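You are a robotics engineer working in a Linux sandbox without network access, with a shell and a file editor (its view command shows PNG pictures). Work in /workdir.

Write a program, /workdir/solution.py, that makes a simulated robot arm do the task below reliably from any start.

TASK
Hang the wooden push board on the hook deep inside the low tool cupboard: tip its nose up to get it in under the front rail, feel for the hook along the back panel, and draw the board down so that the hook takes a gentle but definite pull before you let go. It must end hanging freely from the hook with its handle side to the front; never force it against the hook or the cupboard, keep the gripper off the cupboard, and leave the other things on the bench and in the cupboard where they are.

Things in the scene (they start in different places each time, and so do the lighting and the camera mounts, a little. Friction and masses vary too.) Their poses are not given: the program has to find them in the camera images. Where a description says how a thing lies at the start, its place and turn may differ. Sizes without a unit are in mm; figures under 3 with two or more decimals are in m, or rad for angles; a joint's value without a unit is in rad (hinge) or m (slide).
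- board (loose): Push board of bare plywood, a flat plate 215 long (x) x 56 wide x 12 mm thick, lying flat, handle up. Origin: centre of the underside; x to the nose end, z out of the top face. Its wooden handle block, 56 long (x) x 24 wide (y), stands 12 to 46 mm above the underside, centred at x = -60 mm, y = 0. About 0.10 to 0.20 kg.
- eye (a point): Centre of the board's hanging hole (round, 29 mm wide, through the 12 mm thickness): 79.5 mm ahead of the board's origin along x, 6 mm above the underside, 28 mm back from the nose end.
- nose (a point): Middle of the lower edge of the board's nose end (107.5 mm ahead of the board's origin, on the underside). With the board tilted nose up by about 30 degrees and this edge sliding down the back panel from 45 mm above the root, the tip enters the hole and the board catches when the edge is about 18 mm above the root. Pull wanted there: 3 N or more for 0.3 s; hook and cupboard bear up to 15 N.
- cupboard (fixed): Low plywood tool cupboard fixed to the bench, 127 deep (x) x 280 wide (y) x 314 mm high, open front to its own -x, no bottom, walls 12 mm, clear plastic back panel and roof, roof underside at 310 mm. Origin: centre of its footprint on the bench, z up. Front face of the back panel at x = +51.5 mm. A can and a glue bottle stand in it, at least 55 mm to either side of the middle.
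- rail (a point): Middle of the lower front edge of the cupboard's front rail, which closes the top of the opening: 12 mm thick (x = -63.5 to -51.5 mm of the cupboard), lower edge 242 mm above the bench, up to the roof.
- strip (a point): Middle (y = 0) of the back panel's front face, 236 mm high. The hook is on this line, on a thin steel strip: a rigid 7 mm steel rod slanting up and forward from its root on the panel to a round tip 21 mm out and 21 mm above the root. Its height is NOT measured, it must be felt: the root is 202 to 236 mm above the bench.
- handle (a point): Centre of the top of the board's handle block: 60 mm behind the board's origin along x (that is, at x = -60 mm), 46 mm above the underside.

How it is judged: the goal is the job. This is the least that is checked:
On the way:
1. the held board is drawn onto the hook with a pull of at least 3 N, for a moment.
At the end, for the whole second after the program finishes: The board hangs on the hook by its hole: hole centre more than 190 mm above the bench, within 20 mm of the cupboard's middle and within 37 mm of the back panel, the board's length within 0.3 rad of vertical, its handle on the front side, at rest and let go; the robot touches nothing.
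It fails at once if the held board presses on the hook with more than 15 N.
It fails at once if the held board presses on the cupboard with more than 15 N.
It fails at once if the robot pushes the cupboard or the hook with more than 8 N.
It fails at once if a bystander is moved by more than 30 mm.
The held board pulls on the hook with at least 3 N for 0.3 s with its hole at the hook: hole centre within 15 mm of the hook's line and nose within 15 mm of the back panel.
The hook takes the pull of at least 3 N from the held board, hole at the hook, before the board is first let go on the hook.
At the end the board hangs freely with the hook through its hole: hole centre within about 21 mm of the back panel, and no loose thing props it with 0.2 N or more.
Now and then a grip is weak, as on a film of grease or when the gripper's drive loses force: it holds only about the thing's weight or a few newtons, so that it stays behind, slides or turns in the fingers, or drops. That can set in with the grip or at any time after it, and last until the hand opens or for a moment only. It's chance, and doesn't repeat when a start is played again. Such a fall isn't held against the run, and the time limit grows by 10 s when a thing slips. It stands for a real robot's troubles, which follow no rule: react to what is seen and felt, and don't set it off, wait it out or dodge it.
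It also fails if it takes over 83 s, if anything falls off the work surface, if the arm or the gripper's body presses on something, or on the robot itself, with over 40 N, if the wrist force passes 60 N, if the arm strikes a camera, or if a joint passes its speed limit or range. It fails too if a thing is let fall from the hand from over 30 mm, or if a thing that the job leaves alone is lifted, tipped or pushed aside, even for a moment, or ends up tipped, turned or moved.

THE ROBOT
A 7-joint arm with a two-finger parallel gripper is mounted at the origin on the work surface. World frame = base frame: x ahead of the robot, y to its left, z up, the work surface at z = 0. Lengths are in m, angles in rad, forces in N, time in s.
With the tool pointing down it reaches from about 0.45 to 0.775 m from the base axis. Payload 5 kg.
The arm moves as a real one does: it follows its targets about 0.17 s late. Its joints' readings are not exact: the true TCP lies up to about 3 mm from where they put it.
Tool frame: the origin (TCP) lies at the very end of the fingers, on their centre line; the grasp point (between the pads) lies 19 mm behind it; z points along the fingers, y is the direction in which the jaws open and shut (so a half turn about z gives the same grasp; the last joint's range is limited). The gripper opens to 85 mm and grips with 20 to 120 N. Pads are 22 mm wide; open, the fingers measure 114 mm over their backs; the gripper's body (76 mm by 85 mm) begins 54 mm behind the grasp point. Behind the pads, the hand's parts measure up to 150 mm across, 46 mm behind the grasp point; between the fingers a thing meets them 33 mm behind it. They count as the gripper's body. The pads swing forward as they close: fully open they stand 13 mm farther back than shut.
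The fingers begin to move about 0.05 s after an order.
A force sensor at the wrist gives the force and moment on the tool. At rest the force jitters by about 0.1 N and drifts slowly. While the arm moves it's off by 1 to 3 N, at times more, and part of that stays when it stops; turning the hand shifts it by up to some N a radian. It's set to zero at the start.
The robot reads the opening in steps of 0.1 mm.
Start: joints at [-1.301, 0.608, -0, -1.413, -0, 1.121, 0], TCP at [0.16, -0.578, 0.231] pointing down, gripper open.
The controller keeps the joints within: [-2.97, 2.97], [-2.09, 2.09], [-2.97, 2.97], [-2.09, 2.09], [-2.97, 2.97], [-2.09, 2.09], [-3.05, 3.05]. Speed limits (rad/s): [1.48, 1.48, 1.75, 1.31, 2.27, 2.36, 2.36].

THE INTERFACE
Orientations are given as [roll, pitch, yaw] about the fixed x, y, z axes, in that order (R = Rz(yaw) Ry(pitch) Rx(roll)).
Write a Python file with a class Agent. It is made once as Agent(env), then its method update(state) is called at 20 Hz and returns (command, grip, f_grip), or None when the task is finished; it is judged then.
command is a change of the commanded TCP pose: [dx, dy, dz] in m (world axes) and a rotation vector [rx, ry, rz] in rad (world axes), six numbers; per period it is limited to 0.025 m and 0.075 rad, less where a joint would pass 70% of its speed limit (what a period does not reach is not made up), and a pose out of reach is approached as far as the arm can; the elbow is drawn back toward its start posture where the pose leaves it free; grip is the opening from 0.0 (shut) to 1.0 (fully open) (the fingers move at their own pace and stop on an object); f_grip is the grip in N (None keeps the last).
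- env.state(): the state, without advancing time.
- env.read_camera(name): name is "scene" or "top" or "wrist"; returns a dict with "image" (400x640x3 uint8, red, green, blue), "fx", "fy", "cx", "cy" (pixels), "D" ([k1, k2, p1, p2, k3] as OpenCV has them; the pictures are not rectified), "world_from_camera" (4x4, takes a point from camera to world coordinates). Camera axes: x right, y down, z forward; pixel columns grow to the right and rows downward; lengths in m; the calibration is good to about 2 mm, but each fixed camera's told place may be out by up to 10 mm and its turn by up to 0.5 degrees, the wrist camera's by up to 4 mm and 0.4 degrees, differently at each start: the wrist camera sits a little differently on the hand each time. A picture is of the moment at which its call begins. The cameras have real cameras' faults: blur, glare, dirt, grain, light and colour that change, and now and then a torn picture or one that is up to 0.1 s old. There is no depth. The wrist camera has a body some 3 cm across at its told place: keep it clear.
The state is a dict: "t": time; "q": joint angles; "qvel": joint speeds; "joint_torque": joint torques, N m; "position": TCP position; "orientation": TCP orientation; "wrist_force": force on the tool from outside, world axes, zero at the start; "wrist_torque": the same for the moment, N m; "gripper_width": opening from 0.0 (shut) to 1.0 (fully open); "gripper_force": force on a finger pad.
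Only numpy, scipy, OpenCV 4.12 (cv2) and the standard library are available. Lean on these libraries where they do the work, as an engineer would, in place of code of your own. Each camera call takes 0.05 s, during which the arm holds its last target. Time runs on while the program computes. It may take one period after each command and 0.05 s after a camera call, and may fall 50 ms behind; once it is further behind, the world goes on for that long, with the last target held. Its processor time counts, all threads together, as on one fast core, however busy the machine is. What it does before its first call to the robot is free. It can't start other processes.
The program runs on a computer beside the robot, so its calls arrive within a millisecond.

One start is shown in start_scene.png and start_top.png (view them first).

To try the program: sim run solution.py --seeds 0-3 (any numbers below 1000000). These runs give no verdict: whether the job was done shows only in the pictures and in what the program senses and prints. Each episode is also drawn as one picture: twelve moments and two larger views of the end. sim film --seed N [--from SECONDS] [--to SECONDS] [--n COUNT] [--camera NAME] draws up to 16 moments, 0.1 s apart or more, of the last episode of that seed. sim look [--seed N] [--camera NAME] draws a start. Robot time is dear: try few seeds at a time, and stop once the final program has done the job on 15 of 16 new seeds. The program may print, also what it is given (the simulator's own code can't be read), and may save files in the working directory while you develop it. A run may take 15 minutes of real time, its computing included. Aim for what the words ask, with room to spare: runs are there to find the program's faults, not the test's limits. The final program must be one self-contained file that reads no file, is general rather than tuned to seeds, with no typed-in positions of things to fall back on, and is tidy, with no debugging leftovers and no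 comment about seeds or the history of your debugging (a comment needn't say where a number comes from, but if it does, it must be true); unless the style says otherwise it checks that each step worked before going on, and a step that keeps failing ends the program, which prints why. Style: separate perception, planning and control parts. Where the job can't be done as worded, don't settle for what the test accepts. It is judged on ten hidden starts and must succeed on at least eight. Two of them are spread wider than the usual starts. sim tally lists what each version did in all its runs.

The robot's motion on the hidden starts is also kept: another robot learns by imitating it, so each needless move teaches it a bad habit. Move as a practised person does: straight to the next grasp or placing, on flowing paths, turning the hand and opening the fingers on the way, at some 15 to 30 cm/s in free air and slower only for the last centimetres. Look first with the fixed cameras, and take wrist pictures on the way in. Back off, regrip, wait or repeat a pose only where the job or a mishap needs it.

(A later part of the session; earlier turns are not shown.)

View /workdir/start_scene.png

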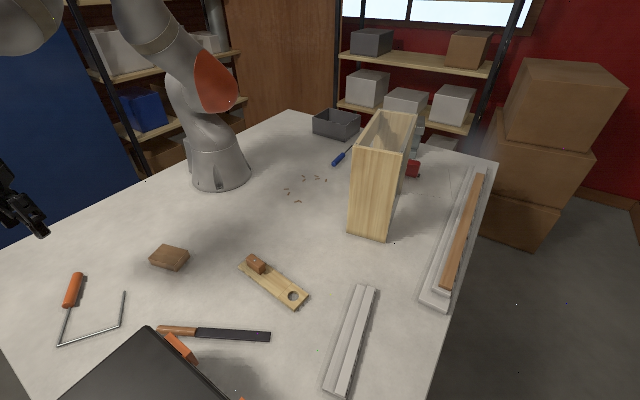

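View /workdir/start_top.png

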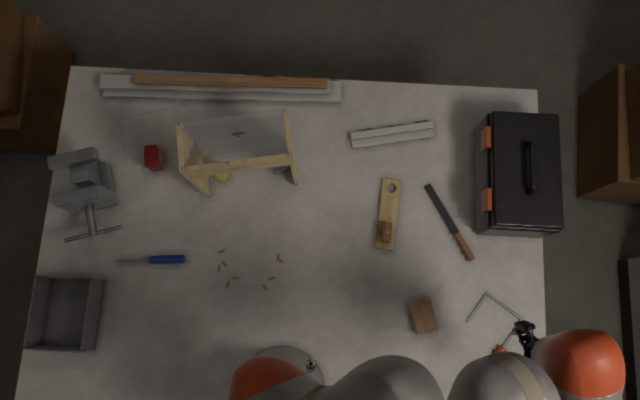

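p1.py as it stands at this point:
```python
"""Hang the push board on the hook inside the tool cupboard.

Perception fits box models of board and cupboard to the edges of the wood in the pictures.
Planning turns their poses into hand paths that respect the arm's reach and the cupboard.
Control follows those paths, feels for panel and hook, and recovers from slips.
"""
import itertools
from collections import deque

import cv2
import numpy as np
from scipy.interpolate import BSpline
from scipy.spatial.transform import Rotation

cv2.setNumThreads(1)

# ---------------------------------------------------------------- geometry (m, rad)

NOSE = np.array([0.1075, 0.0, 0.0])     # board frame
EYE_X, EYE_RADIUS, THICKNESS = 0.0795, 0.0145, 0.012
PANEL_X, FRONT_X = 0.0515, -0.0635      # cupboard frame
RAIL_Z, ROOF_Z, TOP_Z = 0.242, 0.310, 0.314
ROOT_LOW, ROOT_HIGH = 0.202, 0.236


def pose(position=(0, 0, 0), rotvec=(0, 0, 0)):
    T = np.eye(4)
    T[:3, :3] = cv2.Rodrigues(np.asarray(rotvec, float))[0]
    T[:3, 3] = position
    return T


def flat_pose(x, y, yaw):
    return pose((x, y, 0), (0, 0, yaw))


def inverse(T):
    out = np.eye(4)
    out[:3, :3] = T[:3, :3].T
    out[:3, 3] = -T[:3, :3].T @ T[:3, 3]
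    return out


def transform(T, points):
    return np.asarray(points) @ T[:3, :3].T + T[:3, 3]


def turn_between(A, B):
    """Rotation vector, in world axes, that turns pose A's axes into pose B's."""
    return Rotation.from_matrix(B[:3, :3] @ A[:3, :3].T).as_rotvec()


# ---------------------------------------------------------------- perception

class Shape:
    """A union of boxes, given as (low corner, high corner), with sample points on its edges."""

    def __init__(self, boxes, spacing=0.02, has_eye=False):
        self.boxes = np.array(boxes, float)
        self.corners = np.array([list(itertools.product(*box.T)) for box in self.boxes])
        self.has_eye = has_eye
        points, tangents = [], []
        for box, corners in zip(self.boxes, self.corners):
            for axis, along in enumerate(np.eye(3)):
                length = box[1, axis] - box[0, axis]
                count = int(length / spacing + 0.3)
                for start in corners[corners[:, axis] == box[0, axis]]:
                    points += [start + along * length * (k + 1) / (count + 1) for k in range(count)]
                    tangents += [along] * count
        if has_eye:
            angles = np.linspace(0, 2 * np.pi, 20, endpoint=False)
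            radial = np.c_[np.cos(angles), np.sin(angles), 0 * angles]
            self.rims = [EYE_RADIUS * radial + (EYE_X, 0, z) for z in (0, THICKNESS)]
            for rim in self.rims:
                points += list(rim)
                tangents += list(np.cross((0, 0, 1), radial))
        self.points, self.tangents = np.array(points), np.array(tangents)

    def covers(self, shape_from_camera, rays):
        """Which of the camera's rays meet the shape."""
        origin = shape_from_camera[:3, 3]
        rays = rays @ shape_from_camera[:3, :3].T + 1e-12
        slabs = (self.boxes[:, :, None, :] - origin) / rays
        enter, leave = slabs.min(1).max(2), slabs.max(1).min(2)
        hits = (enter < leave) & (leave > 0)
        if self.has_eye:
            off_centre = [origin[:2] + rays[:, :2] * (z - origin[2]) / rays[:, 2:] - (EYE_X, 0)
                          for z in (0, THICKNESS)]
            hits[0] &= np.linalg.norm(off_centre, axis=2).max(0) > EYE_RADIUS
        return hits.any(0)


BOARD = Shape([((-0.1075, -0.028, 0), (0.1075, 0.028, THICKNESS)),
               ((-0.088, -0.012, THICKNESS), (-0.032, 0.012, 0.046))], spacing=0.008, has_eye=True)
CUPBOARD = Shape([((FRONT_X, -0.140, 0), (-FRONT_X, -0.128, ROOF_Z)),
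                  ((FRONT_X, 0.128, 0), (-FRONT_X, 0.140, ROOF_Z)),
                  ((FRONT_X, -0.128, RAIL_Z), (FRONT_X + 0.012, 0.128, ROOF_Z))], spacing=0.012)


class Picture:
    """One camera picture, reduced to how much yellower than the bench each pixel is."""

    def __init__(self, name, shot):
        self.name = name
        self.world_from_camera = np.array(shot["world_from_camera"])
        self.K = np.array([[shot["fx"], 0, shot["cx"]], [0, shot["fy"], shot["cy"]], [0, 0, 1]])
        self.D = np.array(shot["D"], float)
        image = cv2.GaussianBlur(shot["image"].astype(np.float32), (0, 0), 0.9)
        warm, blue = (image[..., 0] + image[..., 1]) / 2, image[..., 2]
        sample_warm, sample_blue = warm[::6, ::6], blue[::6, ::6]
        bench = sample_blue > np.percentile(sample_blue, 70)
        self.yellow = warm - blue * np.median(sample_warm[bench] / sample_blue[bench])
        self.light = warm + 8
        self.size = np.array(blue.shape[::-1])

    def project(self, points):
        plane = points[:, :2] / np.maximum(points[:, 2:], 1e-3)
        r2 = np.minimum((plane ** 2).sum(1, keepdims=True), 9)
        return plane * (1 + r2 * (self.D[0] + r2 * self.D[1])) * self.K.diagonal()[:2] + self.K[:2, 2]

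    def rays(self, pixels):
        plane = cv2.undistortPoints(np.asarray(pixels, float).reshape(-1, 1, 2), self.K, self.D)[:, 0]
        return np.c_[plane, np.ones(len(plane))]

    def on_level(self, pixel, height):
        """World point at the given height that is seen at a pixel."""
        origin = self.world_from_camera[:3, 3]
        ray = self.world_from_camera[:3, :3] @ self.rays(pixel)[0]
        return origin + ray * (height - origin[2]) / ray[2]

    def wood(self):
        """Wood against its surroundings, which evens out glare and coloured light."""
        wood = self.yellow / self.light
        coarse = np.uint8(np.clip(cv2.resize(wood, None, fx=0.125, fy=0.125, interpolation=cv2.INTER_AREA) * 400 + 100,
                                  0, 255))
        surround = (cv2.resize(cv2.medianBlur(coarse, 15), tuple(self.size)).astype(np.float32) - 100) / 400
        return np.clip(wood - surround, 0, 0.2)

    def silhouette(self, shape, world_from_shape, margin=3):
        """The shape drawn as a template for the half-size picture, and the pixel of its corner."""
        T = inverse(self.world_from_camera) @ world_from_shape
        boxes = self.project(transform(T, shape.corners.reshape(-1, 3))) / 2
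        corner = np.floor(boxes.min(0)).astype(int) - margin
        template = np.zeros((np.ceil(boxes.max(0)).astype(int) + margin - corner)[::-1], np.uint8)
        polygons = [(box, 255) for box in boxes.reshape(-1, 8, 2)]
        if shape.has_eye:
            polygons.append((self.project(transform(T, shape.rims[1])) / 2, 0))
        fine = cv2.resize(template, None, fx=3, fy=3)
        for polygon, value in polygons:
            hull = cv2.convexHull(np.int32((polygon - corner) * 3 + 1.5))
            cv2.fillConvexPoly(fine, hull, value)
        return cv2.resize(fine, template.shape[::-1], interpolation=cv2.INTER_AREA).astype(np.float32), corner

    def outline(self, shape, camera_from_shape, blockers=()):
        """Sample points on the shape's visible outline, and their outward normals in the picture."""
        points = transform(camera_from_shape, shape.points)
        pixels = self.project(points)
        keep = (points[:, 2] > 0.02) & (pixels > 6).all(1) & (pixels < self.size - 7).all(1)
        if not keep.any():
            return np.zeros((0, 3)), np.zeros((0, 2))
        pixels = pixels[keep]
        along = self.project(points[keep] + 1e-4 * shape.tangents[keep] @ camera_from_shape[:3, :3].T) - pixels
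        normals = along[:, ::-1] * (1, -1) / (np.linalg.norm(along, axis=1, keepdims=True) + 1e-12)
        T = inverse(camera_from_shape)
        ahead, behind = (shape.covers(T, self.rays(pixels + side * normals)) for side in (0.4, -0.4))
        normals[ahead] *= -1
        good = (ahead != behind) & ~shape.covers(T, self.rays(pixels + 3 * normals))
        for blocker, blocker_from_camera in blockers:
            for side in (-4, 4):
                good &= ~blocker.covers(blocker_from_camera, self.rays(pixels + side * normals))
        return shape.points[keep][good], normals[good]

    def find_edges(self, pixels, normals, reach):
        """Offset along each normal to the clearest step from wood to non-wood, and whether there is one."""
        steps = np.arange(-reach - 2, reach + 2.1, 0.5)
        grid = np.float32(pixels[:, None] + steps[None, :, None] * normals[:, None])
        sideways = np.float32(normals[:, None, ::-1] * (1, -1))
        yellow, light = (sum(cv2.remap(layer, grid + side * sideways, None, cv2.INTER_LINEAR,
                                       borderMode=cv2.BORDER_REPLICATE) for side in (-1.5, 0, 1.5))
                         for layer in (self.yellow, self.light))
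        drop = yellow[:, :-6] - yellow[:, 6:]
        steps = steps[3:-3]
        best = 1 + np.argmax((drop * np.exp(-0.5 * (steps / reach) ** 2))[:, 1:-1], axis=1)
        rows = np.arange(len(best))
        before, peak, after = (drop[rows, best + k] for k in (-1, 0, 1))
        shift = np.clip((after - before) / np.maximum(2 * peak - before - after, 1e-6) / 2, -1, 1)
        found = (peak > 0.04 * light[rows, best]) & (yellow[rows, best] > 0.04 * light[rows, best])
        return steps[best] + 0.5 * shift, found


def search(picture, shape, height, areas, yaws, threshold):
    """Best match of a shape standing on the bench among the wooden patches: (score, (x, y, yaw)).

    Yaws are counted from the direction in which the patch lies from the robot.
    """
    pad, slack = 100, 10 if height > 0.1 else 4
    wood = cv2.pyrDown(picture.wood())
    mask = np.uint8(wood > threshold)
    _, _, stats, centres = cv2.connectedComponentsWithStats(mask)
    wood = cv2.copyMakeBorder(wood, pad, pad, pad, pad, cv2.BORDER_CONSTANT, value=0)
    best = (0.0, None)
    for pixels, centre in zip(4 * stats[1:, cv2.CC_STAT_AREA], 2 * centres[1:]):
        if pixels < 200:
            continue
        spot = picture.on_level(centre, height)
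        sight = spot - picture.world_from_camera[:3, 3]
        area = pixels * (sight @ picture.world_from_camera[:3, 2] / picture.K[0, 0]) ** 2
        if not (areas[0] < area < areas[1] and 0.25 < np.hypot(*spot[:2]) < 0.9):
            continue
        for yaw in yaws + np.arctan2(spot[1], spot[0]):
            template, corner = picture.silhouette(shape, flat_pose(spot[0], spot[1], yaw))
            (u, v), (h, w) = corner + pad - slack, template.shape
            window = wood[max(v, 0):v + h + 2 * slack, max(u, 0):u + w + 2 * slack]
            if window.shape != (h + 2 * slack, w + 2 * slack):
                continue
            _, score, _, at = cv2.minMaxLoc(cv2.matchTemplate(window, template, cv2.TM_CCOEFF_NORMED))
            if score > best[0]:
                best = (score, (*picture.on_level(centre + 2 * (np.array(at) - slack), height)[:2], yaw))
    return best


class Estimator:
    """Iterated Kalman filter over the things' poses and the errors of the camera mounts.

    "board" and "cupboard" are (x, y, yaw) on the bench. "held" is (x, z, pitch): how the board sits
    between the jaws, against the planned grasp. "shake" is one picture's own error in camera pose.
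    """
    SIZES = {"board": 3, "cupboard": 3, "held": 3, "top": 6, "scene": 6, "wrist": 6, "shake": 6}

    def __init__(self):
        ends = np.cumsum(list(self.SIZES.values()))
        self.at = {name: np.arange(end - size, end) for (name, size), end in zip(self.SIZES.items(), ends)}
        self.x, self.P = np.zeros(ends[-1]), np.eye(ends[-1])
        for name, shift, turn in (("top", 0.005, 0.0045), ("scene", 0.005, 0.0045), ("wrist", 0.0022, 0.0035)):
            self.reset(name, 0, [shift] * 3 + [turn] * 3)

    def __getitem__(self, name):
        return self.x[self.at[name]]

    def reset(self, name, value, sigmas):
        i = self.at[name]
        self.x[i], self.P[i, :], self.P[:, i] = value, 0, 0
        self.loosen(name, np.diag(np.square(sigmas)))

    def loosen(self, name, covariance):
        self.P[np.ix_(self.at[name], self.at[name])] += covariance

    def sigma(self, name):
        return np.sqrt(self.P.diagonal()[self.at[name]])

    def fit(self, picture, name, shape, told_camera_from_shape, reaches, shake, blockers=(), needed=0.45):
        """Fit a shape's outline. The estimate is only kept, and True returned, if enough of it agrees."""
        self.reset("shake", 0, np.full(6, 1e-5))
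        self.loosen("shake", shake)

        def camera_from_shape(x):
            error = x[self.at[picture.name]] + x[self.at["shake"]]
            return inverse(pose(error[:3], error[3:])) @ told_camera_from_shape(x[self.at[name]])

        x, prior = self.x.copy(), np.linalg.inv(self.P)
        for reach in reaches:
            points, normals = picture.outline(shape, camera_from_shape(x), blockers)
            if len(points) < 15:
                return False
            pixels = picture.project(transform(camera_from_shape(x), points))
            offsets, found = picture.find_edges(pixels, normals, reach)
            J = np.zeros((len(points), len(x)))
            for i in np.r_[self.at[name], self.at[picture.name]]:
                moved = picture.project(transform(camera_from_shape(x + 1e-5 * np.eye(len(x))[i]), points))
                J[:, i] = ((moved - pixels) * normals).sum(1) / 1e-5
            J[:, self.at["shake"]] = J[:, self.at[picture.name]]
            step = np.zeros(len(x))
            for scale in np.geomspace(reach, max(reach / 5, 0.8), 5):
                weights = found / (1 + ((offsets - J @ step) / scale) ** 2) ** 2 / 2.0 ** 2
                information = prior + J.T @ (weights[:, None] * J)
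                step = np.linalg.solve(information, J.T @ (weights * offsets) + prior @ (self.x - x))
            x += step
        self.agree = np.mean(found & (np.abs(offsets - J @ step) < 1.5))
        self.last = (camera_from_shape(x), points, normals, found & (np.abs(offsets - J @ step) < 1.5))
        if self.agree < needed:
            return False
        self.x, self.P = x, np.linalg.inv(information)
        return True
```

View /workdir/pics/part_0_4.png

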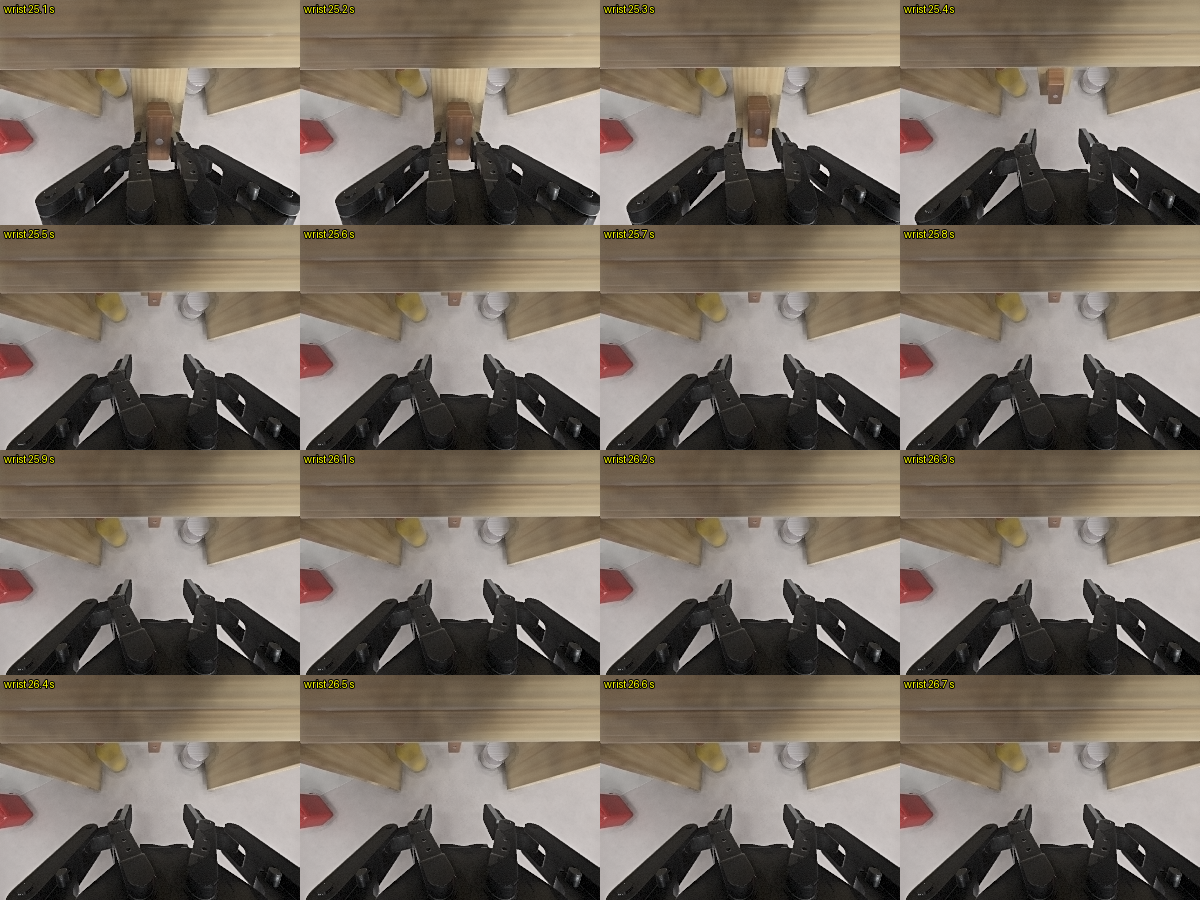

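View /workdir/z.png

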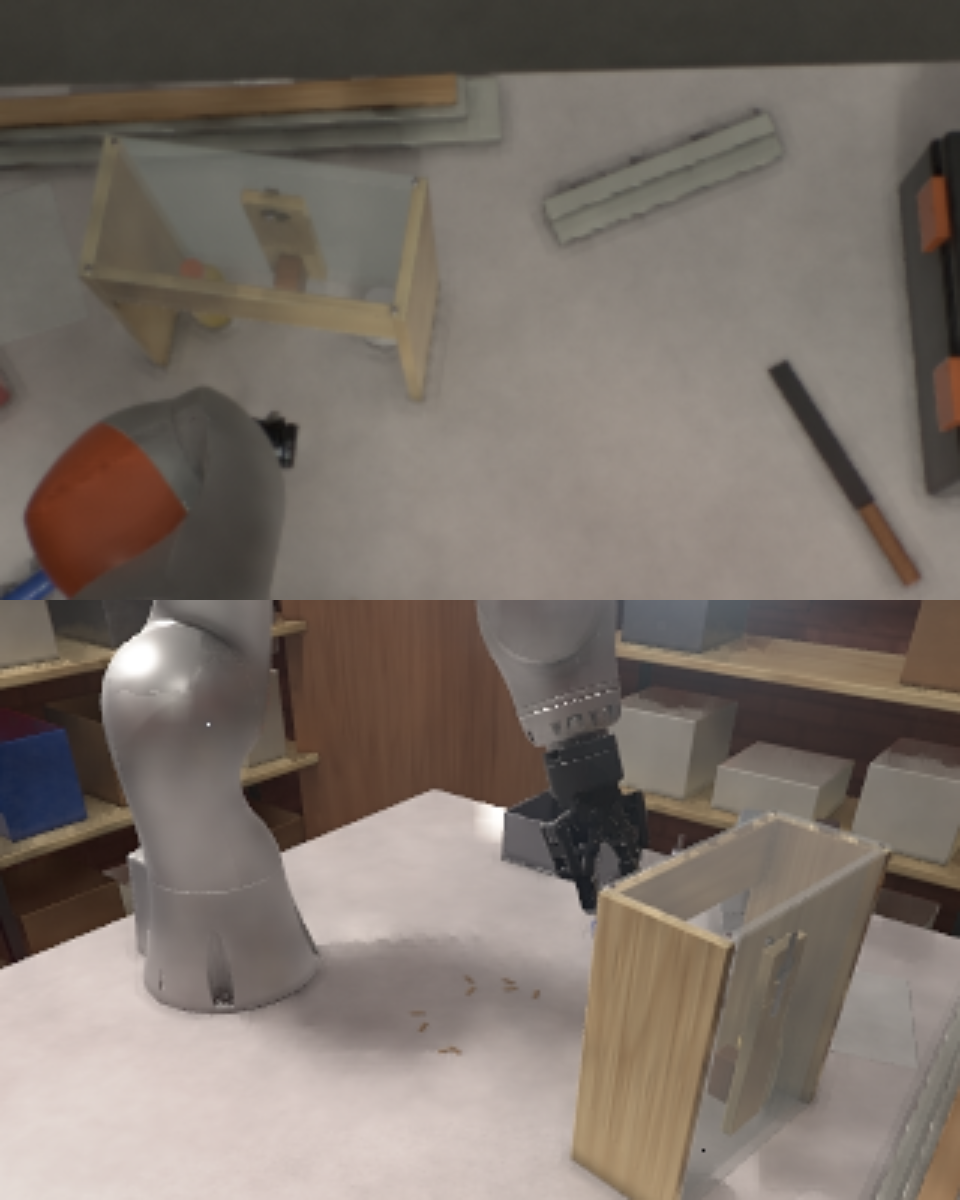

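```bash
cd /workdir; python3 - <<'E'
s=open('p1.py').read()
s=s.replace("from collections import deque\n","")
s=s.replace('''# ---------------------------------------------------------------- perception
''','''def blend(A, B, share):
    """The pose that lies a share of the way from A to B."""
    T = pose(A[:3, 3] + share * (B[:3, 3] - A[:3, 3]), share * turn_between(A, B))
    T[:3, :3] = T[:3, :3] @ A[:3, :3]
    return T


def tool_pose(state):
    return pose(state["position"], Rotation.from_euler("xyz", state["orientation"]).as_rotvec())


def slipped_by(x, z, pitch):
    """The board's pose against its planned one after sliding and turning (nose down) between the pads."""
    return pose(PADS + (x, 0, z), (0, pitch, 0)) @ pose(-PADS)


class Mishap(Exception):
    """A step went wrong in a way that a fresh grasp may put right."""


class GiveUp(Exception):
    """The job cannot be finished."""


# ---------------------------------------------------------------- perception
''')
s=s.replace('''EYE_X, EYE''','''GRASP = np.array([-0.072, 0.0, 0.020])  # where the TCP goes
PADS = np.array([-0.070, 0.0, 0.033])   # middle of the pads' contact with the handle
EYE_X, EYE''',1)
s=s.replace('''ROOT_LOW, ROOT_HIGH = 0.202, 0.236
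''','''HALF_WIDTH = 0.140
ROOT_LOW, ROOT_HIGH, HOOK_OUT = 0.202, 0.236, 0.021
PERIOD = 0.05
''').replace("NOSE = np.array([0.1075, 0.0, 0.0])     # board frame","NOSE = np.array([0.1075, 0.0, 0.0])     # board frame")
s=s.replace('''spacing=0.012)


class Picture''','''spacing=0.012)


def hand_shape(gap):
    """What the hand hides from the wrist camera, in the tool frame."""
    return Shape([((-0.014, gap / 2, -0.045), (0.014, gap / 2 + 0.016, 0.002)),
                  ((-0.014, -gap / 2 - 0.016, -0.045), (0.014, -gap / 2, 0.002)),
                  ((-0.022, gap / 2, -0.1), (0.022, 0.075, -0.03)),
                  ((-0.022, -0.075, -0.1), (0.022, -gap / 2, -0.03)),
                  ((-0.03, -0.045, -0.12), (0.03, 0.045, -0.075))], spacing=1)


class Picture''')
s=s.replace('''"board" and "cupboard" are (x, y, yaw) on the bench. "held" is (x, z, pitch): how the board sits
    between the jaws, against the planned grasp. "shake" is one picture's own error in camera pose.''','''"board" and "cupboard" are (x, y, yaw) on the bench. "held" is (x, z, pitch): how the board sits
    between the jaws, against the planned grasp. "hung" is (y, z, swing) of the eye on the back panel.
    "shake" is one picture's own error in camera pose.''').replace('"held": 3, "top"','"held": 3, "hung": 3, "top"')
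s=s.replace('''        self.last = (camera_from_shape(x), points, normals, found & (np.abs(offsets - J @ step) < 1.5))
        if self.agree < needed:''','''        if agreement < needed:''').replace("self.agree = np.mean","agreement = np.mean")
open('p2.py','w').write(s)
E
cat > c2.py <<'E'


class Perception:
    """Takes the pictures and keeps the estimate of where things are."""
    STILL = np.diag(np.square([0.001] * 3 + [0.001] * 3))

    def __init__(self, env):
        self.env, self.estimate = env, Estimator()
        self.mount = inverse(tool_pose(env.state())) @ env.read_camera("wrist")["world_from_camera"]

    def take(self, name):
        return Picture(name, self.env.read_camera(name))

    def pose_of(self, name):
        return flat_pose(*self.estimate[name])

    def fit_standing(self, picture, name, shape, reaches=(8, 4, 3), shake=STILL, blockers=(), needed=0.45):
        camera_from_world = inverse(picture.world_from_camera)
        return self.estimate.fit(picture, name, shape, lambda v: camera_from_world @ flat_pose(*v),
                                 reaches, shake, blockers, needed)

    def find(self, name, pictures):
        """Search the fixed cameras' pictures for the board or the cupboard and fit it in all of them."""
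        shape, height, areas, yaws, good_match, good_fit = {
            "board": (BOARD, THICKNESS, (0.004, 0.03), np.radians(np.arange(0, 360, 10)), 0.75, 0.7),
            "cupboard": (CUPBOARD, 0.25, (0.008, 0.08), np.radians(np.arange(-56, 57, 8)), 0.5, 0.45)}[name]
        for threshold, picture in itertools.product((0.07, 0.04, 0.11), pictures):
            if name == "cupboard" and picture.name != "top":
                continue
            score, guess = search(picture, shape, height, areas, yaws, threshold)
            if score < good_match:
                continue
            self.estimate.reset(name, guess, (0.02, 0.02, 0.1))
            if self.fit_standing(picture, name, shape, (12, 6, 3, 3), needed=good_fit):
                for other in pictures:
                    if other is not picture:
                        self.fit_standing(other, name, shape, (12, 6, 3))
                return True
        return False

    def survey(self, *names):
        missing = names
        for _ in range(3):
            pictures = [self.take("scene"), self.take("top")]
            missing = [name for name in missing if not self.find(name, pictures)]
            if not missing:
                break
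        return missing

    def wrist_shake(self, picture, arm):
        """A picture may be late, which leaves the camera's place uncertain along its motion."""
        R, lever = picture.world_from_camera[:3, :3], picture.world_from_camera[:3, 3] - arm.pose[:3, 3]
        late = 0.05 * np.r_[(arm.velocity[:3] + np.cross(arm.velocity[3:], lever)) @ R, arm.velocity[3:] @ R]
        return self.STILL + np.outer(late, late)

    def refine_board(self, arm, reaches=(12, 5, 3)):
        picture = self.take("wrist")
        return self.fit_standing(picture, "board", BOARD, reaches, self.wrist_shake(picture, arm),
                                 [(hand_shape(arm.gap), self.mount)], needed=0.6)

    def begin_holding(self):
        self.estimate.reset("held", 0, (0.002, 0.002, 0.005))
        self.estimate.loosen("cupboard", np.diag(np.square([0.002, 0.002, 0.002])))

    def watch_held(self, arm, grasp, cupboard_too):
        """Follow the board in the fingers, and refine the cupboard if asked. False if the board is not there."""
        picture = self.take("wrist")
        planned = inverse(grasp @ self.mount)
        hand = (hand_shape(0.024), self.mount)
        cupboard = (CUPBOARD, inverse(self.pose_of("cupboard")) @ picture.world_from_camera)
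        self.estimate.loosen("held", np.diag(np.square([0.0003, 0.0003, 0.02])))
        seen = self.estimate.fit(picture, "held", BOARD, lambda v: planned @ slipped_by(*v), (8, 3),
                                 0.01 * self.STILL, [hand], needed=0.4) if not cupboard_too else \
            self.estimate.fit(picture, "held", BOARD, lambda v: planned @ slipped_by(*v), (8, 3),
                              0.01 * self.STILL, [hand, (RAIL, cupboard[1])], needed=0.4)
        if seen and cupboard_too:
            board = (BOARD, inverse(planned @ slipped_by(*self.estimate["held"])))
            self.fit_standing(picture, "cupboard", CUPBOARD, (10, 4), self.wrist_shake(picture, arm),
                              [hand, board])
        return seen

    def see_hanging(self, name, eye_height):
        """Fit the board as hanging flat on the back panel: (y, z, swing) of the eye, or None."""
        picture = self.take(name)
        camera_from_cupboard = inverse(picture.world_from_camera) @ self.pose_of("cupboard")
        upright = pose(rotvec=(0, -np.pi / 2, 0)) @ pose((-EYE_X, 0, 0))
        self.estimate.reset("hung", (0, eye_height, 0), (0.002, 0.004, 0.04))
        blockers = [(CUPBOARD, inverse(camera_from_cupboard))]
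        if self.estimate.fit(picture, "hung", BOARD,
                             lambda v: camera_from_cupboard @ pose((PANEL_X - 0.001, *v[:2]), (v[2], 0, 0)) @ upright,
                             (4, 3), self.STILL, blockers, needed=0.5):
            return self.estimate["hung"]
        return None


# ---------------------------------------------------------------- planning

SHOULDER = np.array([0.0, 0.0, 0.36])
WRIST = np.array([0.0, 0.0, -0.2994])   # centre of the arm's wrist, tool frame
FOLDED_REACH = 0.412                    # shoulder to wrist with the elbow at its limit
CAMERA_RADIUS = 0.015
OVER_TIP = (0.025, 0.266)               # nose (x, z) that just clears the highest hook's tip
SLIDE_TOP, SLIDE_BOTTOM = ROOT_HIGH + 0.043, ROOT_LOW + 0.010
OUTSIDE_X = FRONT_X - 0.038


def reach_margin(tool):
    return np.linalg.norm(transform(tool, WRIST) - SHOULDER) - FOLDED_REACH


class Plan:
    """How to hold and tilt the board, and the way of its nose in the cupboard's frame.

    The elbow limit wants the hand leaning over the nose and the board flat; the wrist camera and
    the rail want the opposite. Turning the board aside a little buys reach at a close cupboard.
    """

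    def __init__(self, cupboard, mount):
        self.cupboard, self.camera = cupboard, mount[:3, 3]
        options = itertools.product(np.radians([12, 14, 16, 18]), np.radians(np.arange(31, 44, 2)),
                                    (0, -0.06, 0.06, -0.12, 0.12))
        self.adopt(*max(options, key=self.merit))

    def adopt(self, lean, tilt, skew):
        self.tilt, self.skew = tilt, skew
        self.grasp = pose(GRASP, (0, lean, 0)) @ pose(rotvec=(np.pi, 0, 0))     # tool in the board's frame
        self.nose_to_tool = pose(-NOSE) @ self.grasp
        self.touch_x = PANEL_X - 0.028 * abs(skew)

    def nose(self, x, z, tilt=None, y=0.0):
        aside = (x - PANEL_X + HOOK_OUT) * self.skew if x > 0 else 0.0
        turn = pose((x, y + aside, z), (0, 0, self.skew))
        return turn @ pose(rotvec=(0, -(self.tilt if tilt is None else tilt), 0))

    def margins(self):
        """Least room left to the elbow limit, between camera and rail, and between board and rail."""
        tools = [self.nose(x, z) @ self.nose_to_tool
                 for x, z in (OVER_TIP, (self.touch_x, SLIDE_TOP), (self.touch_x, SLIDE_BOTTOM))]
        return (min(reach_margin(self.cupboard @ tool) for tool in tools),
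                FRONT_X - transform(tools[-1], self.camera)[0] - CAMERA_RADIUS,
                self.under_rail(OVER_TIP[0], self.tilt) - OVER_TIP[1])

    def merit(self, option):
        lean, tilt, skew = option
        self.adopt(*option)
        room = min(*np.divide(self.margins(), (0.004, 0.016, 0.016)), 1)
        return room + 0.2 * tilt - 0.1 * lean - 0.6 * abs(skew)

    @staticmethod
    def under_rail(x, tilt):
        """Nose height at which the board's top face would graze the rail."""
        return RAIL_Z - THICKNESS / np.cos(tilt) + max(x - FRONT_X - 0.012, 0) * np.tan(tilt)

    def station(self, x, wanted_tilt, y=0.0, below=0.018):
        """Nose pose on the way in, tilted as far towards the wanted angle as the arm's reach allows."""
        for tilt in np.arange(wanted_tilt, -0.3, -0.02):
            nose = self.nose(x, self.under_rail(x, min(tilt, 0.6)) - below, tilt, y)
            if reach_margin(self.cupboard @ nose @ self.nose_to_tool) > 0.005:
                break
        return nose

    def beside(self, nose):
        """The waypoint that leads round the side wall to a nose pose on the bench."""
        return self.station(OUTSIDE_X - 0.01, 0, np.clip(nose[1, 3], -0.2, 0.2), below=0.06), 0.25

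    def way_in(self):
        """Nose poses with speeds, from before the opening to just short of the back panel."""
        return [(self.station(OUTSIDE_X, 0.25 * self.tilt, below=0.028), 0.20),
                (self.station(-0.050, 0.50 * self.tilt), 0.14),
                (self.station(-0.012, 0.85 * self.tilt), 0.10),
                (self.nose(OVER_TIP[0] - 0.008, OVER_TIP[1] - 0.005), 0.07),
                (self.nose(OVER_TIP[0] + 0.006, SLIDE_TOP - 0.002), 0.05),
                (self.nose(self.touch_x - 0.009, SLIDE_TOP), 0.03)]

    def can_grasp(self, board):
        tool = board @ self.grasp
        hand = transform(inverse(self.cupboard) @ tool, [self.camera, (0, 0, -0.1), (0, 0, -0.2), WRIST])
        gaps = np.linalg.norm(np.maximum(np.abs(hand[:, :2]) - (-FRONT_X, HALF_WIDTH), 0), axis=1)
        return reach_margin(tool) > 0 and (gaps > (0.025, 0.06, 0.06, 0.08)).all()

    @staticmethod
    def way_down(nose, droop):
        """Nose poses of the planned grasp that lay a board drooping by up to this angle back on the bench.

        The pads go down an arc about the place where the nose is to lie, so the board turns flat between them.
        """
        arm = PADS - NOSE
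        return [(nose @ pose(transform(pose(rotvec=(0, angle, 0)), arm) - arm), 0.05 + 0.15 * angle)
                for angle in np.linspace(droop, 0, 5)]


class Path:
    """A rounded, timed path that starts at rest and is shaped by waypoints (pose, speed)."""
    ACCELERATION, TURN_RADIUS, SAMPLES = 0.6, 0.22, 160

    def __init__(self, start, waypoints, end_speed=0.0):
        self.end = waypoints[-1][0]
        points = [[*T[:3, 3], *turn_between(self.end, T), speed] for T, speed in [(start, waypoints[0][1])] + waypoints]
        degree = min(2, len(waypoints))
        knots = np.r_[[0] * degree, np.linspace(0, 1, len(points) - degree + 1), [1] * degree]
        self.samples = BSpline(knots, np.array(points), degree)(np.linspace(0, 1, self.SAMPLES))
        steps = np.diff(self.samples[:, :6], axis=0)
        steps = np.maximum(np.linalg.norm(steps[:, :3], axis=1), self.TURN_RADIUS * np.linalg.norm(steps[:, 3:], axis=1))
        room = 2 * self.ACCELERATION * np.r_[0, np.cumsum(steps + 1e-9)]
        squares = np.r_[0, self.samples[1:-1, 6], end_speed] ** 2
        squares = np.minimum(np.minimum.accumulate(squares - room) + room,
                             np.minimum.accumulate((squares + room)[::-1])[::-1] - room)
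        speeds = np.sqrt(np.maximum(squares, 1e-12))
        self.times = np.r_[0, np.cumsum(2 * (steps + 1e-9) / (speeds[1:] + speeds[:-1]))]
        self.duration = self.times[-1]

    def at(self, t):
        values = [np.interp(t, self.times, column) for column in self.samples.T]
        T = pose(values[:3], values[3:6])
        T[:3, :3] = T[:3, :3] @ self.end[:3, :3]
        return T


# ---------------------------------------------------------------- control

STROKE, READY_GAP, HANDLE_GAP = 0.085, 0.052, (0.019, 0.029)
FIRM_GRIP, LIGHT_GRIP = 110.0, 20.0
PULL = 5.0


class Arm:
    """The robot's readings, and the book-keeping that turns target poses into commands."""
    LAG = 0.1       # the arm follows like two first-order lags of this time

    def __init__(self, state):
        self.t = state["t"]
        self.pose = self.target = tool_pose(state)
        self.lagged = [self.pose, self.pose]
        self.opening, self.grip = STROKE, FIRM_GRIP
        self.observe(state)

    def observe(self, state):
        dt, measured = state["t"] - self.t, tool_pose(state)
        self.velocity = np.r_[measured[:3, 3] - self.pose[:3, 3], turn_between(self.pose, measured)] / max(dt, PERIOD)
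        self.t, self.pose = state["t"], measured
        self.force, self.torque = np.array(state["wrist_force"]), np.array(state["wrist_torque"])
        self.gap, self.squeeze = state["gripper_width"] * STROKE, state["gripper_force"]
        self.track_target(dt)

    def advance_model(self, dt):
        first, second = self.lagged
        decay = np.exp(-dt / self.LAG)
        late = blend(second, first, dt / (dt + self.LAG))
        self.lagged = [blend(self.target, first, decay), blend(self.target, late, decay * (1 + dt / self.LAG))]

    def track_target(self, dt):
        """The controller drops what it cannot reach; that shows as a gap between lag model and readings."""
        self.advance_model(dt)
        expected = self.lagged[1]
        shift, turn = self.pose[:3, 3] - expected[:3, 3], turn_between(expected, self.pose)
        if (np.linalg.norm(shift) > 0.002 + 0.03 * np.linalg.norm(self.velocity[:3])
                or np.linalg.norm(turn) > 0.006 + 0.03 * np.linalg.norm(self.velocity[3:])):
            fix = blend(expected, self.pose, 0.3) @ inverse(expected)
            self.target, self.lagged = fix @ self.target, [fix @ T for T in self.lagged]

    def command(self, goal):
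        shift, turn = goal[:3, 3] - self.target[:3, 3], turn_between(self.target, goal)
        share = 1 / max(1, np.linalg.norm(shift) / 0.020, np.linalg.norm(turn) / 0.065)
        self.target = blend(self.target, goal, share)
        return share * np.r_[shift, turn], self.opening / STROKE, self.grip

    def has_handle(self):
        return HANDLE_GAP[0] < self.gap < HANDLE_GAP[1]


class Agent:
    """Runs the job as a generator that yields one target pose per period."""

    def __init__(self, env):
        self.eyes = Perception(env)
        self.arm = Arm(env.state())
        self.job = self.run()
        self.plan = self.lying = None
        self.last_look, self.misses = 0.0, 0

    def update(self, state):
        self.arm.observe(state)
        try:
            return self.arm.command(next(self.job))
        except StopIteration:
            return None
        except GiveUp as reason:
            print(f"Stopped at {self.arm.t:.1f} s: {reason}")
            return None

    def run(self):
        missing = self.eyes.survey("cupboard", "board")
        if missing:
            raise GiveUp(f"cannot find the {' or the '.join(missing)}")
        self.plan = Plan(self.eyes.pose_of("cupboard"), self.eyes.mount)
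        yield self.arm.target
        for tries_left in (3, 2, 1, 0):
            try:
                yield from self.pick()
                yield from self.carry_in()
                catch_height = yield from self.hook_on()
                yield from self.let_go(catch_height)
                print(f"The board hangs on the hook ({self.arm.t:.1f} s).")
                return
            except Mishap as mishap:
                print(f"At {self.arm.t:.1f} s: {mishap}")
                yield from self.recover()
        raise GiveUp("the same steps keep failing")

    # ---- moves

    def wait(self, seconds):
        end = self.arm.t + seconds
        while self.arm.t < end - 1e-6:
            yield self.arm.target

    def follow(self, waypoints, frame=lambda: np.eye(4), carried=lambda: np.eye(4), watch=None, end_speed=0.0):
        """Lead the tool along frame() @ waypoints @ carried(), easing in changes of the two estimates.

        watch(time left) is called every period and ends the move by returning True.
        """
        before, after = frame(), carried()
        path = Path(inverse(before) @ self.arm.target @ inverse(after), waypoints, end_speed)
        elapsed, last = 0.0, self.arm.t - PERIOD
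        while elapsed < path.duration:
            elapsed, last = elapsed + min(self.arm.t - last, 2 * PERIOD), self.arm.t
            if watch and watch(path.duration - elapsed):
                return
            before, after = blend(before, frame(), 0.3), blend(after, carried(), 0.3)
            yield before @ path.at(elapsed) @ after

    def cupboard(self):
        return self.eyes.pose_of("cupboard")

    def nose_to_tool(self):
        return pose(-NOSE) @ inverse(slipped_by(*self.eyes.estimate["held"])) @ self.plan.grasp

    def nose(self, tool):
        """Pose of the held board's nose in the cupboard's frame."""
        return inverse(self.cupboard()) @ tool @ inverse(self.nose_to_tool())

    def shifted(self, tool, shift):
        """A tool pose moved along the cupboard's axes."""
        return pose(self.cupboard()[:3, :3] @ shift) @ tool

    def load(self):
        """Force and pitching moment on the tool, in the cupboard's axes."""
        R = self.cupboard()[:3, :3]
        return np.r_[self.arm.force @ R, self.arm.torque @ R[:, 1]]

    def due(self, interval):
        if self.arm.t - self.last_look < interval - 1e-6:
            return False
        self.last_look = self.arm.t
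        return True

    def check_bump(self, reference, limit):
        if np.linalg.norm(self.arm.force - reference) > limit:
            raise Mishap("bumped into something")

    def check_hold(self, cupboard_too):
        """Look at the board in the fingers; one poor picture alone is no alarm."""
        seen = self.eyes.watch_held(self.arm, self.plan.grasp, cupboard_too)
        self.misses = 0 if seen else self.misses + 1
        x, z, pitch = self.eyes.estimate["held"]
        if self.misses >= 3 or abs(pitch) > 0.07 or np.hypot(x, z) > 0.009:
            raise Mishap("the board slipped in the fingers")
        if not seen:
            self.last_look = 0.0

    # ---- steps

    def pick(self):
        if not self.plan.can_grasp(self.eyes.pose_of("board")):
            raise GiveUp("the board lies where the hand cannot take it")
        arm, reference = self.arm, self.arm.force
        arm.opening, arm.grip = READY_GAP, FIRM_GRIP
        self.lying = None

        def watch(time_left):
            self.check_bump(reference, 14)
            if 0.3 < time_left < 1.5 and self.due(0.25):
                self.eyes.refine_board(arm)

        start = (inverse(self.eyes.pose_of("board")) @ arm.target @ inverse(self.plan.grasp))[:3, 3]
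        height = np.clip(0.5 * np.hypot(*start[:2]) + 0.04, 0.05, 0.16)
        yield from self.follow([(pose((0, 0, height)), 0.28), (pose((0, 0, 0.025)), 0.11), (pose(), 0.05)],
                               lambda: self.eyes.pose_of("board"), lambda: self.plan.grasp, watch)
        arm.opening = 0.0
        self.lying = inverse(self.cupboard()) @ self.eyes.pose_of("board") @ pose(NOSE)
        deadline = arm.t + 0.8
        while arm.t < deadline and not (arm.has_handle() and arm.squeeze > 0.7 * FIRM_GRIP):
            yield arm.target
        self.eyes.begin_holding()
        self.misses = 0
        if not arm.has_handle():
            raise Mishap("the fingers did not close on the handle")
        yield arm.target

    def carry_in(self):
        arm, reference = self.arm, self.arm.force * (0, 0, 0)

        def watch(time_left):
            if not arm.has_handle():
                raise Mishap("the board fell out of the fingers")
            x, y, z = self.nose(arm.pose)[:3, 3]
            if z > 0.02:
                self.check_bump(reference, 10)
            if self.due(0.3):
                self.check_hold(cupboard_too=abs(y) < 0.03 and x > FRONT_X)

        lifted = pose((0, 0, 0.07)) @ self.nose(arm.target)
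        yield from self.follow([(lifted, 0.20), self.plan.beside(self.lying)] + self.plan.way_in(),
                               self.cupboard, self.nose_to_tool, watch, end_speed=0.015)

    def hook_on(self):
        """Feel for panel and hook and draw the board onto it. Returns the nose's height at the catch."""
        for _ in range(3):
            zero = yield from self.touch_panel()
            yield from self.slide_down(zero)
            if (yield from self.draw(zero)):
                return self.nose(self.arm.pose)[2, 3]
            print(f"At {self.arm.t:.1f} s: the hook is not through the hole")
            yield from self.follow([(self.plan.way_in()[-1][0], 0.05)], self.cupboard, self.nose_to_tool)
            yield from self.wait(0.3)
            self.check_hold(cupboard_too=True)
        raise Mishap("the hook cannot be found")

    def touch_panel(self):
        """Creep forward until the nose meets the panel. Returns the load of the free board."""
        arm, loads = self.arm, []
        while self.nose(arm.pose)[0, 3] < self.plan.touch_x + 0.012:
            if not arm.has_handle():
                raise Mishap("the board fell out of the fingers")
            loads.append(self.load())
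            zero = np.median(loads[-12:-2] or loads, axis=0)
            fx, _, _, moment = loads[-1] - zero
            if fx < -4 or (fx < -0.8 and moment > 0.12):
                return zero
            speed = np.clip(3 * (self.plan.touch_x - 0.002 - self.nose(arm.target)[0, 3]), 0.007, 0.015)
            yield self.shifted(arm.target, (speed * PERIOD, 0, 0))
        raise Mishap("the back panel was not felt")

    def slide_down(self, zero):
        """Lead the nose down the panel, barely touching it, until something bears it."""
        arm = self.arm
        lead = (self.nose(arm.target) - self.nose(arm.pose))[0, 3]
        yield self.shifted(arm.target, (-lead - 0.001, 0, 0))
        start = arm.t
        while self.nose(arm.pose)[2, 3] > SLIDE_BOTTOM:
            if not arm.has_handle():
                raise Mishap("the board fell out of the fingers")
            fx, fy, fz, moment = self.load() - zero
            if fz > 4 or (fz > 1.0 and moment < -0.2):
                return
            ease = 0.0001 if fx < -1.0 and arm.t > start + 0.25 else 0.0
            yield self.shifted(arm.target, (-ease, 0, -0.014 * PERIOD))
        raise Mishap("the hook was not felt")

    def draw(self, zero):
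        """Bring the pull up to its set value and hold it. False if it is not the hole's rim that bears."""
        arm = self.arm
        lead = (self.nose(arm.target) - self.nose(arm.pose))[2, 3]
        yield self.shifted(arm.target, (0, 0, max(-lead - 0.001, 0)))
        deadline, pulling_since = arm.t + 3.0, arm.t
        while arm.t < deadline:
            if not arm.has_handle():
                raise Mishap("the board fell out of the fingers")
            fx, fy, fz, _ = self.load() - zero
            if fz < PULL - 1.0:
                pulling_since = arm.t
            elif arm.t - pulling_since > 0.6:
                return fx > -0.3 * fz and abs(fy) < 0.6 * fz
            sideways = np.sign(fy) * max(abs(fy) - 0.7, 0)
            yield self.shifted(arm.target, np.clip(np.array([0, sideways, fz - PULL]) * 4e-5, -3e-4, 3e-4))
        raise Mishap("the hook does not take the pull")

    def let_go(self, catch_height):
        arm = self.arm
        arm.opening = READY_GAP
        yield from self.wait(0.3)
        away = self.shifted(arm.target, (-0.03, 0, 0.055))
        away[:3, :3] = away[:3, :3] @ pose(rotvec=(0, -0.12, 0))[:3, :3]
        yield from self.follow([(away, 0.15)])
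        yield from self.wait(0.3)
        earlier = None
        for _ in range(8):
            hung = self.eyes.see_hanging("top", catch_height - 0.021)
            if hung is not None and earlier is not None and abs(hung[2] - earlier[2]) < 0.03:
                return
            earlier = hung
            yield from self.wait(0.2)
        raise Mishap("the board is not seen hanging still on the hook")

    def recover(self):
        raise GiveUp("todo")
        yield
E
cat > dev.py <<'E'


import pickle as _pk
_fit=Estimator.fit
class _Env:
    def __init__(s,env): s.env=env; s.shots=[]
    def state(s): return s.env.state()
    def read_camera(s,n):
        st=s.env.state(); d=s.env.read_camera(n); s.shots.append((st['t'],n,d,st)); return d
_Agent=Agent
class Agent(_Agent):
    def __init__(s,env):
        np.set_printoptions(precision=1,suppress=True,linewidth=200)
        s.e=_Env(env); s.log=[]; s.fits=[]; s.tag=None; s.marks=[]
        def fit(E,p,name,*a,**k):
            ok=_fit(E,p,name,*a,**k); s.fits.append((len(s.e.shots)-1,round(s.e.shots[-1][0],2),p.name,name,ok,getattr(E,'agree',0),E[name].copy(),getattr(E,'last',None))); return ok
        Estimator.fit=fit
        super().__init__(s.e)
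    def update(s,st):
        r=s.step(st)
        g=s.job; names=[]
        while g is not None and g.gi_frame is not None: names.append(g.gi_code.co_name); g=g.gi_yieldfrom
        tag='/'.join(n for n in names[1:] if n not in('follow','wait'))
        if tag!=s.tag: s.marks.append('%s@%.1f'%(tag.split('/')[-1],st['t'])); s.tag=tag
        if s.plan: s.log.append((tag,st,s.nose(s.arm.target)[:3,3]*1e3,s.nose(s.arm.pose)[:3,3]*1e3,s.load(),s.eyes.estimate['held'].copy(),(s.arm.pose[:3,3]-s.arm.lagged[1][:3,3])*1e3))
        if r is None: s.report()
        return r
    def step(s,st): return super().update(st)
    def report(s):
        i=int(s.e.shots[2][2]['world_from_camera'][0,3]*1e6)
        _pk.dump((s.log,s.e.shots,s.fits),open(f'd/r{i}.pkl','wb'))
        print(i,' '.join(s.marks))
        if not s.plan: return
        L=lambda n:[l for l in s.log if l[0].endswith(n)]
        q=np.array([l[1]['q'] for l in s.log])
        print('tilt %.0f lean %.0f skew %.2f'%(np.degrees(s.plan.tilt),np.degrees(np.arcsin(-s.plan.grasp[0,2])),s.plan.skew),'margins',np.array(s.plan.margins())*1e3,'q4 %.3f q6 %.2f'%(q[:,3].min(),q[:,5].min()),'held',s.eyes.estimate['held']*1e3,'minsq',min([l[1]['gripper_force'] for l in L('carry_in')+L('down')+L('draw')] or [0]))
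        if L('draw'):
            z=np.median([l[4] for l in L('panel')],axis=0)
            print('touch',L('down')[0][3],'maxF %.1f'%max(z[0]-l[4][0] for l in L('down')+L('panel')),'catch',L('draw')[-1][3],'F',L('draw')[-1][4]-z,'max %.1f'%max(np.linalg.norm((l[4]-z)[:3]) for l in L('draw')))
        print('fits',' '.join('%s%s%d%s'%(f[2][0],f[3][0:2],f[5]*100,'' if f[4] else '!') for f in s.fits))
E
cat > mk.sh <<'E'
python3 - <<'P'
s=open('solution.py').read()
s=s.replace("        if agreement < needed:","        self.agree=agreement; self.last=(picture.project(transform(camera_from_shape(x),points)),found & (np.abs(offsets - J @ step) < 1.5))\n        if agreement < needed:")
open('x.py','w').write(s+open('dev.py').read())
P
E
cat p2.py c2.py > solution.py
python3 - <<'E'
s=open('/workdir/solution.py').read()
a=s.index("        cupboard = (CUPBOARD, inverse(self.pose_of"); b=s.index("        if seen and cupboard_too")
s=s[:a]+'''        rail = (RAIL, inverse(self.pose_of("cupboard")) @ picture.world_from_camera)
        self.estimate.loosen("held", np.diag(np.square([0.0003, 0.0003, 0.02])))
        seen = self.estimate.fit(picture, "held", BOARD, lambda v: planned @ slipped_by(*v), (8, 3),
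                                 0.01 * self.STILL, [hand, rail] if cupboard_too else [hand], needed=0.4)
'''+s[b:]
s=s.replace("spacing=0.012)\n","spacing=0.012)\nRAIL = Shape(CUPBOARD.boxes[2:], spacing=1)\n")
open('/workdir/solution.py','w').write(s)
E
cat > pl.py <<'E'
from solution import *
import time
np.set_printoptions(precision=0,suppress=True)
M=pose((.0705,-.0086,-.1425))
for x in (.58,.60,.62,.64,.68,.71):
  for y in (.03,.15,.27):
    s=''
    for yaw in (-.25,0,.22):
        t=time.time(); p=Plan(flat_pose(x,y,yaw),M); t=time.time()-t
        n0=inverse(p.cupboard)@flat_pose(.5,-.28,.2)@pose(NOSE)
        P=Path(n0,[(pose((0,0,.07))@n0,.2),p.beside(n0)]+p.way_in())
        Ts=[P.at(t) for t in np.linspace(0,P.duration,200)]
        r=min(reach_margin(p.cupboard@T@p.nose_to_tool) for T in Ts)
        top=np.array([[u,0,.012] for u in np.linspace(-.14,0,141)])
        rl=min([RAIL_Z-q[2] for T in Ts if abs(T[1,3])<.1 for q in transform(T,top) if FRONT_X-.005<q[0]<FRONT_X+.017])
        tip=min(np.linalg.norm(transform(T,np.array([[u,0,0] for u in np.linspace(-.0135,0,10)]))-(PANEL_X-.021,0,.257),axis=1).min() for T in Ts)-.0035
        s+=' | t%2.0f l%2.0f s%5.2f %s path %3.0f %2.0f %2.0f %.1fs'%(np.degrees(p.tilt),np.degrees(np.arcsin(-p.grasp[0,2])),p.skew,np.array(p.margins())*1e3,r*1e3,rl*1e3,tip*1e3,P.duration)
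    print(x,y,s)
print(t)
E
python3 pl.py
```

```text
0.58 0.03  | t31 l16 s-0.12 [1. 4. 8.] path  -7 -0  9 4.0s | t31 l18 s-0.12 [-13.  -1.   8.] path -17 -0  9 3.9s | t31 l18 s 0.12 [-5.  1.  8.] path  -8 -0  9 3.7s
0.58 0.15  | t39 l14 s-0.06 [ 5. 19. 23.] path  -8 14  9 4.4s | t31 l14 s-0.12 [ 3. 10.  8.] path  -5 -0  9 4.2s | t31 l18 s 0.12 [1. 1. 8.] path  -5 -0  9 4.1s
0.58 0.27  | t43 l12 s 0.00 [53. 28. 31.] path   1 13  8 4.9s | t43 l14 s 0.00 [ 7. 22. 31.] path  -1 13  8 4.7s | t37 l14 s-0.06 [ 6. 17. 19.] path  -3 10  9 4.5s
0.6 0.03  | t33 l14 s-0.12 [ 3. 12. 11.] path  -4  3  9 4.0s | t31 l18 s 0.12 [2. 1. 8.] path  -4 -0  9 3.8s | t31 l16 s 0.12 [5. 6. 8.] path  -0 -0  9 3.7s
0.6 0.15  | t43 l16 s 0.00 [ 5. 17. 31.] path  -3 13  8 4.4s | t35 l14 s-0.12 [ 5. 15. 15.] path  -5  7  9 4.2s | t33 l16 s-0.12 [ 2.  7. 11.] path  -3  3  9 4.0s
0.6 0.27  | t43 l12 s 0.00 [66. 28. 31.] path   3 13  8 4.9s | t43 l12 s 0.00 [15. 28. 31.] path  -1 13  8 4.7s | t39 l14 s 0.00 [ 8. 18. 23.] path   1 14  9 4.6s
0.62 0.03  | t37 l14 s-0.12 [ 7. 17. 19.] path  -6 10  9 3.9s | t31 l14 s-0.12 [ 5. 10.  8.] path  -1 -0  9 3.8s | t35 l16 s 0.12 [ 7. 12. 15.] path   1  7  9 3.6s
0.62 0.15  | t43 l12 s 0.00 [ 8. 28. 31.] path   0 13  8 4.3s | t37 l14 s-0.06 [ 6. 17. 19.] path  -5 11  9 4.2s | t33 l14 s 0.00 [ 6. 11. 11.] path  -0  4  9 4.1s
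0.62 0.27  | t43 l12 s 0.00 [81. 28. 31.] path   5 13  8 4.8s | t43 l12 s 0.00 [30. 28. 31.] path   7 13  8 4.7s | t43 l14 s 0.00 [11. 22. 31.] path   4 13  8 4.5s
0.64 0.03  | t37 l14 s 0.00 [ 8. 16. 19.] path  -4 11  9 3.9s | t35 l14 s-0.12 [ 6. 15. 15.] path  -0  7  9 3.7s | t39 l16 s 0.12 [11. 16. 23.] path   4 14  9 3.6s
0.64 0.15  | t43 l12 s 0.00 [25. 28. 31.] path   7 13  8 4.4s | t43 l16 s 0.00 [ 5. 17. 31.] path  -0 13  8 4.2s | t37 l14 s 0.00 [ 8. 16. 19.] path   1 11  9 4.1s
0.64 0.27  | t43 l12 s 0.00 [95. 28. 31.] path   6 13  8 4.8s | t43 l12 s 0.00 [46. 28. 31.] path  20 13  8 4.7s | t43 l12 s 0.00 [19. 28. 31.] path   8 13  8 4.5s
0.68 0.03  | t43 l12 s 0.00 [17. 28. 31.] path   7 13  8 3.9s | t43 l14 s 0.00 [ 8. 22. 31.] path   2 13  8 3.7s | t43 l12 s 0.00 [ 5. 28. 31.] path  -1 13  8 3.7s
0.68 0.15  | t43 l12 s 0.00 [59. 28. 31.] path  19 13  8 4.3s | t43 l12 s 0.00 [24. 28. 31.] path  10 13  8 4.2s | t43 l12 s 0.00 [14. 28. 31.] path   4 13  8 4.1s
0.68 0.27  | t43 l12 s 0.00 [125.  28.  31.] path  27 13  8 4.8s | t43 l12 s 0.00 [79. 28. 31.] path  54 13  8 4.6s | t43 l12 s 0.00 [54. 28. 31.] path  39 13  8 4.6s
0.71 0.03  | t43 l12 s 0.00 [46. 28. 31.] path  33 13  8 3.9s | t43 l12 s 0.00 [28. 28. 31.] path  13 13  8 3.8s | t43 l12 s 0.00 [35. 28. 31.] path  20 13  8 3.7s
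0.71 0.15  | t43 l12 s 0.00 [86. 28. 31.] path  46 13  8 4.3s | t43 l12 s 0.00 [52. 28. 31.] path  38 13  8 4.2s | t43 l12 s 0.00 [43. 28. 31.] path  28 13  8 4.1s
0.71 0.27  | t43 l12 s 0.00 [149.  28.  31.] path  49 13  8 4.8s | t43 l12 s 0.00 [104.  28.  31.] path  79 13  8 4.6s | t43 l12 s 0.00 [81. 28. 31.] path  66 13  8 4.6s
0.08124065399169922
```

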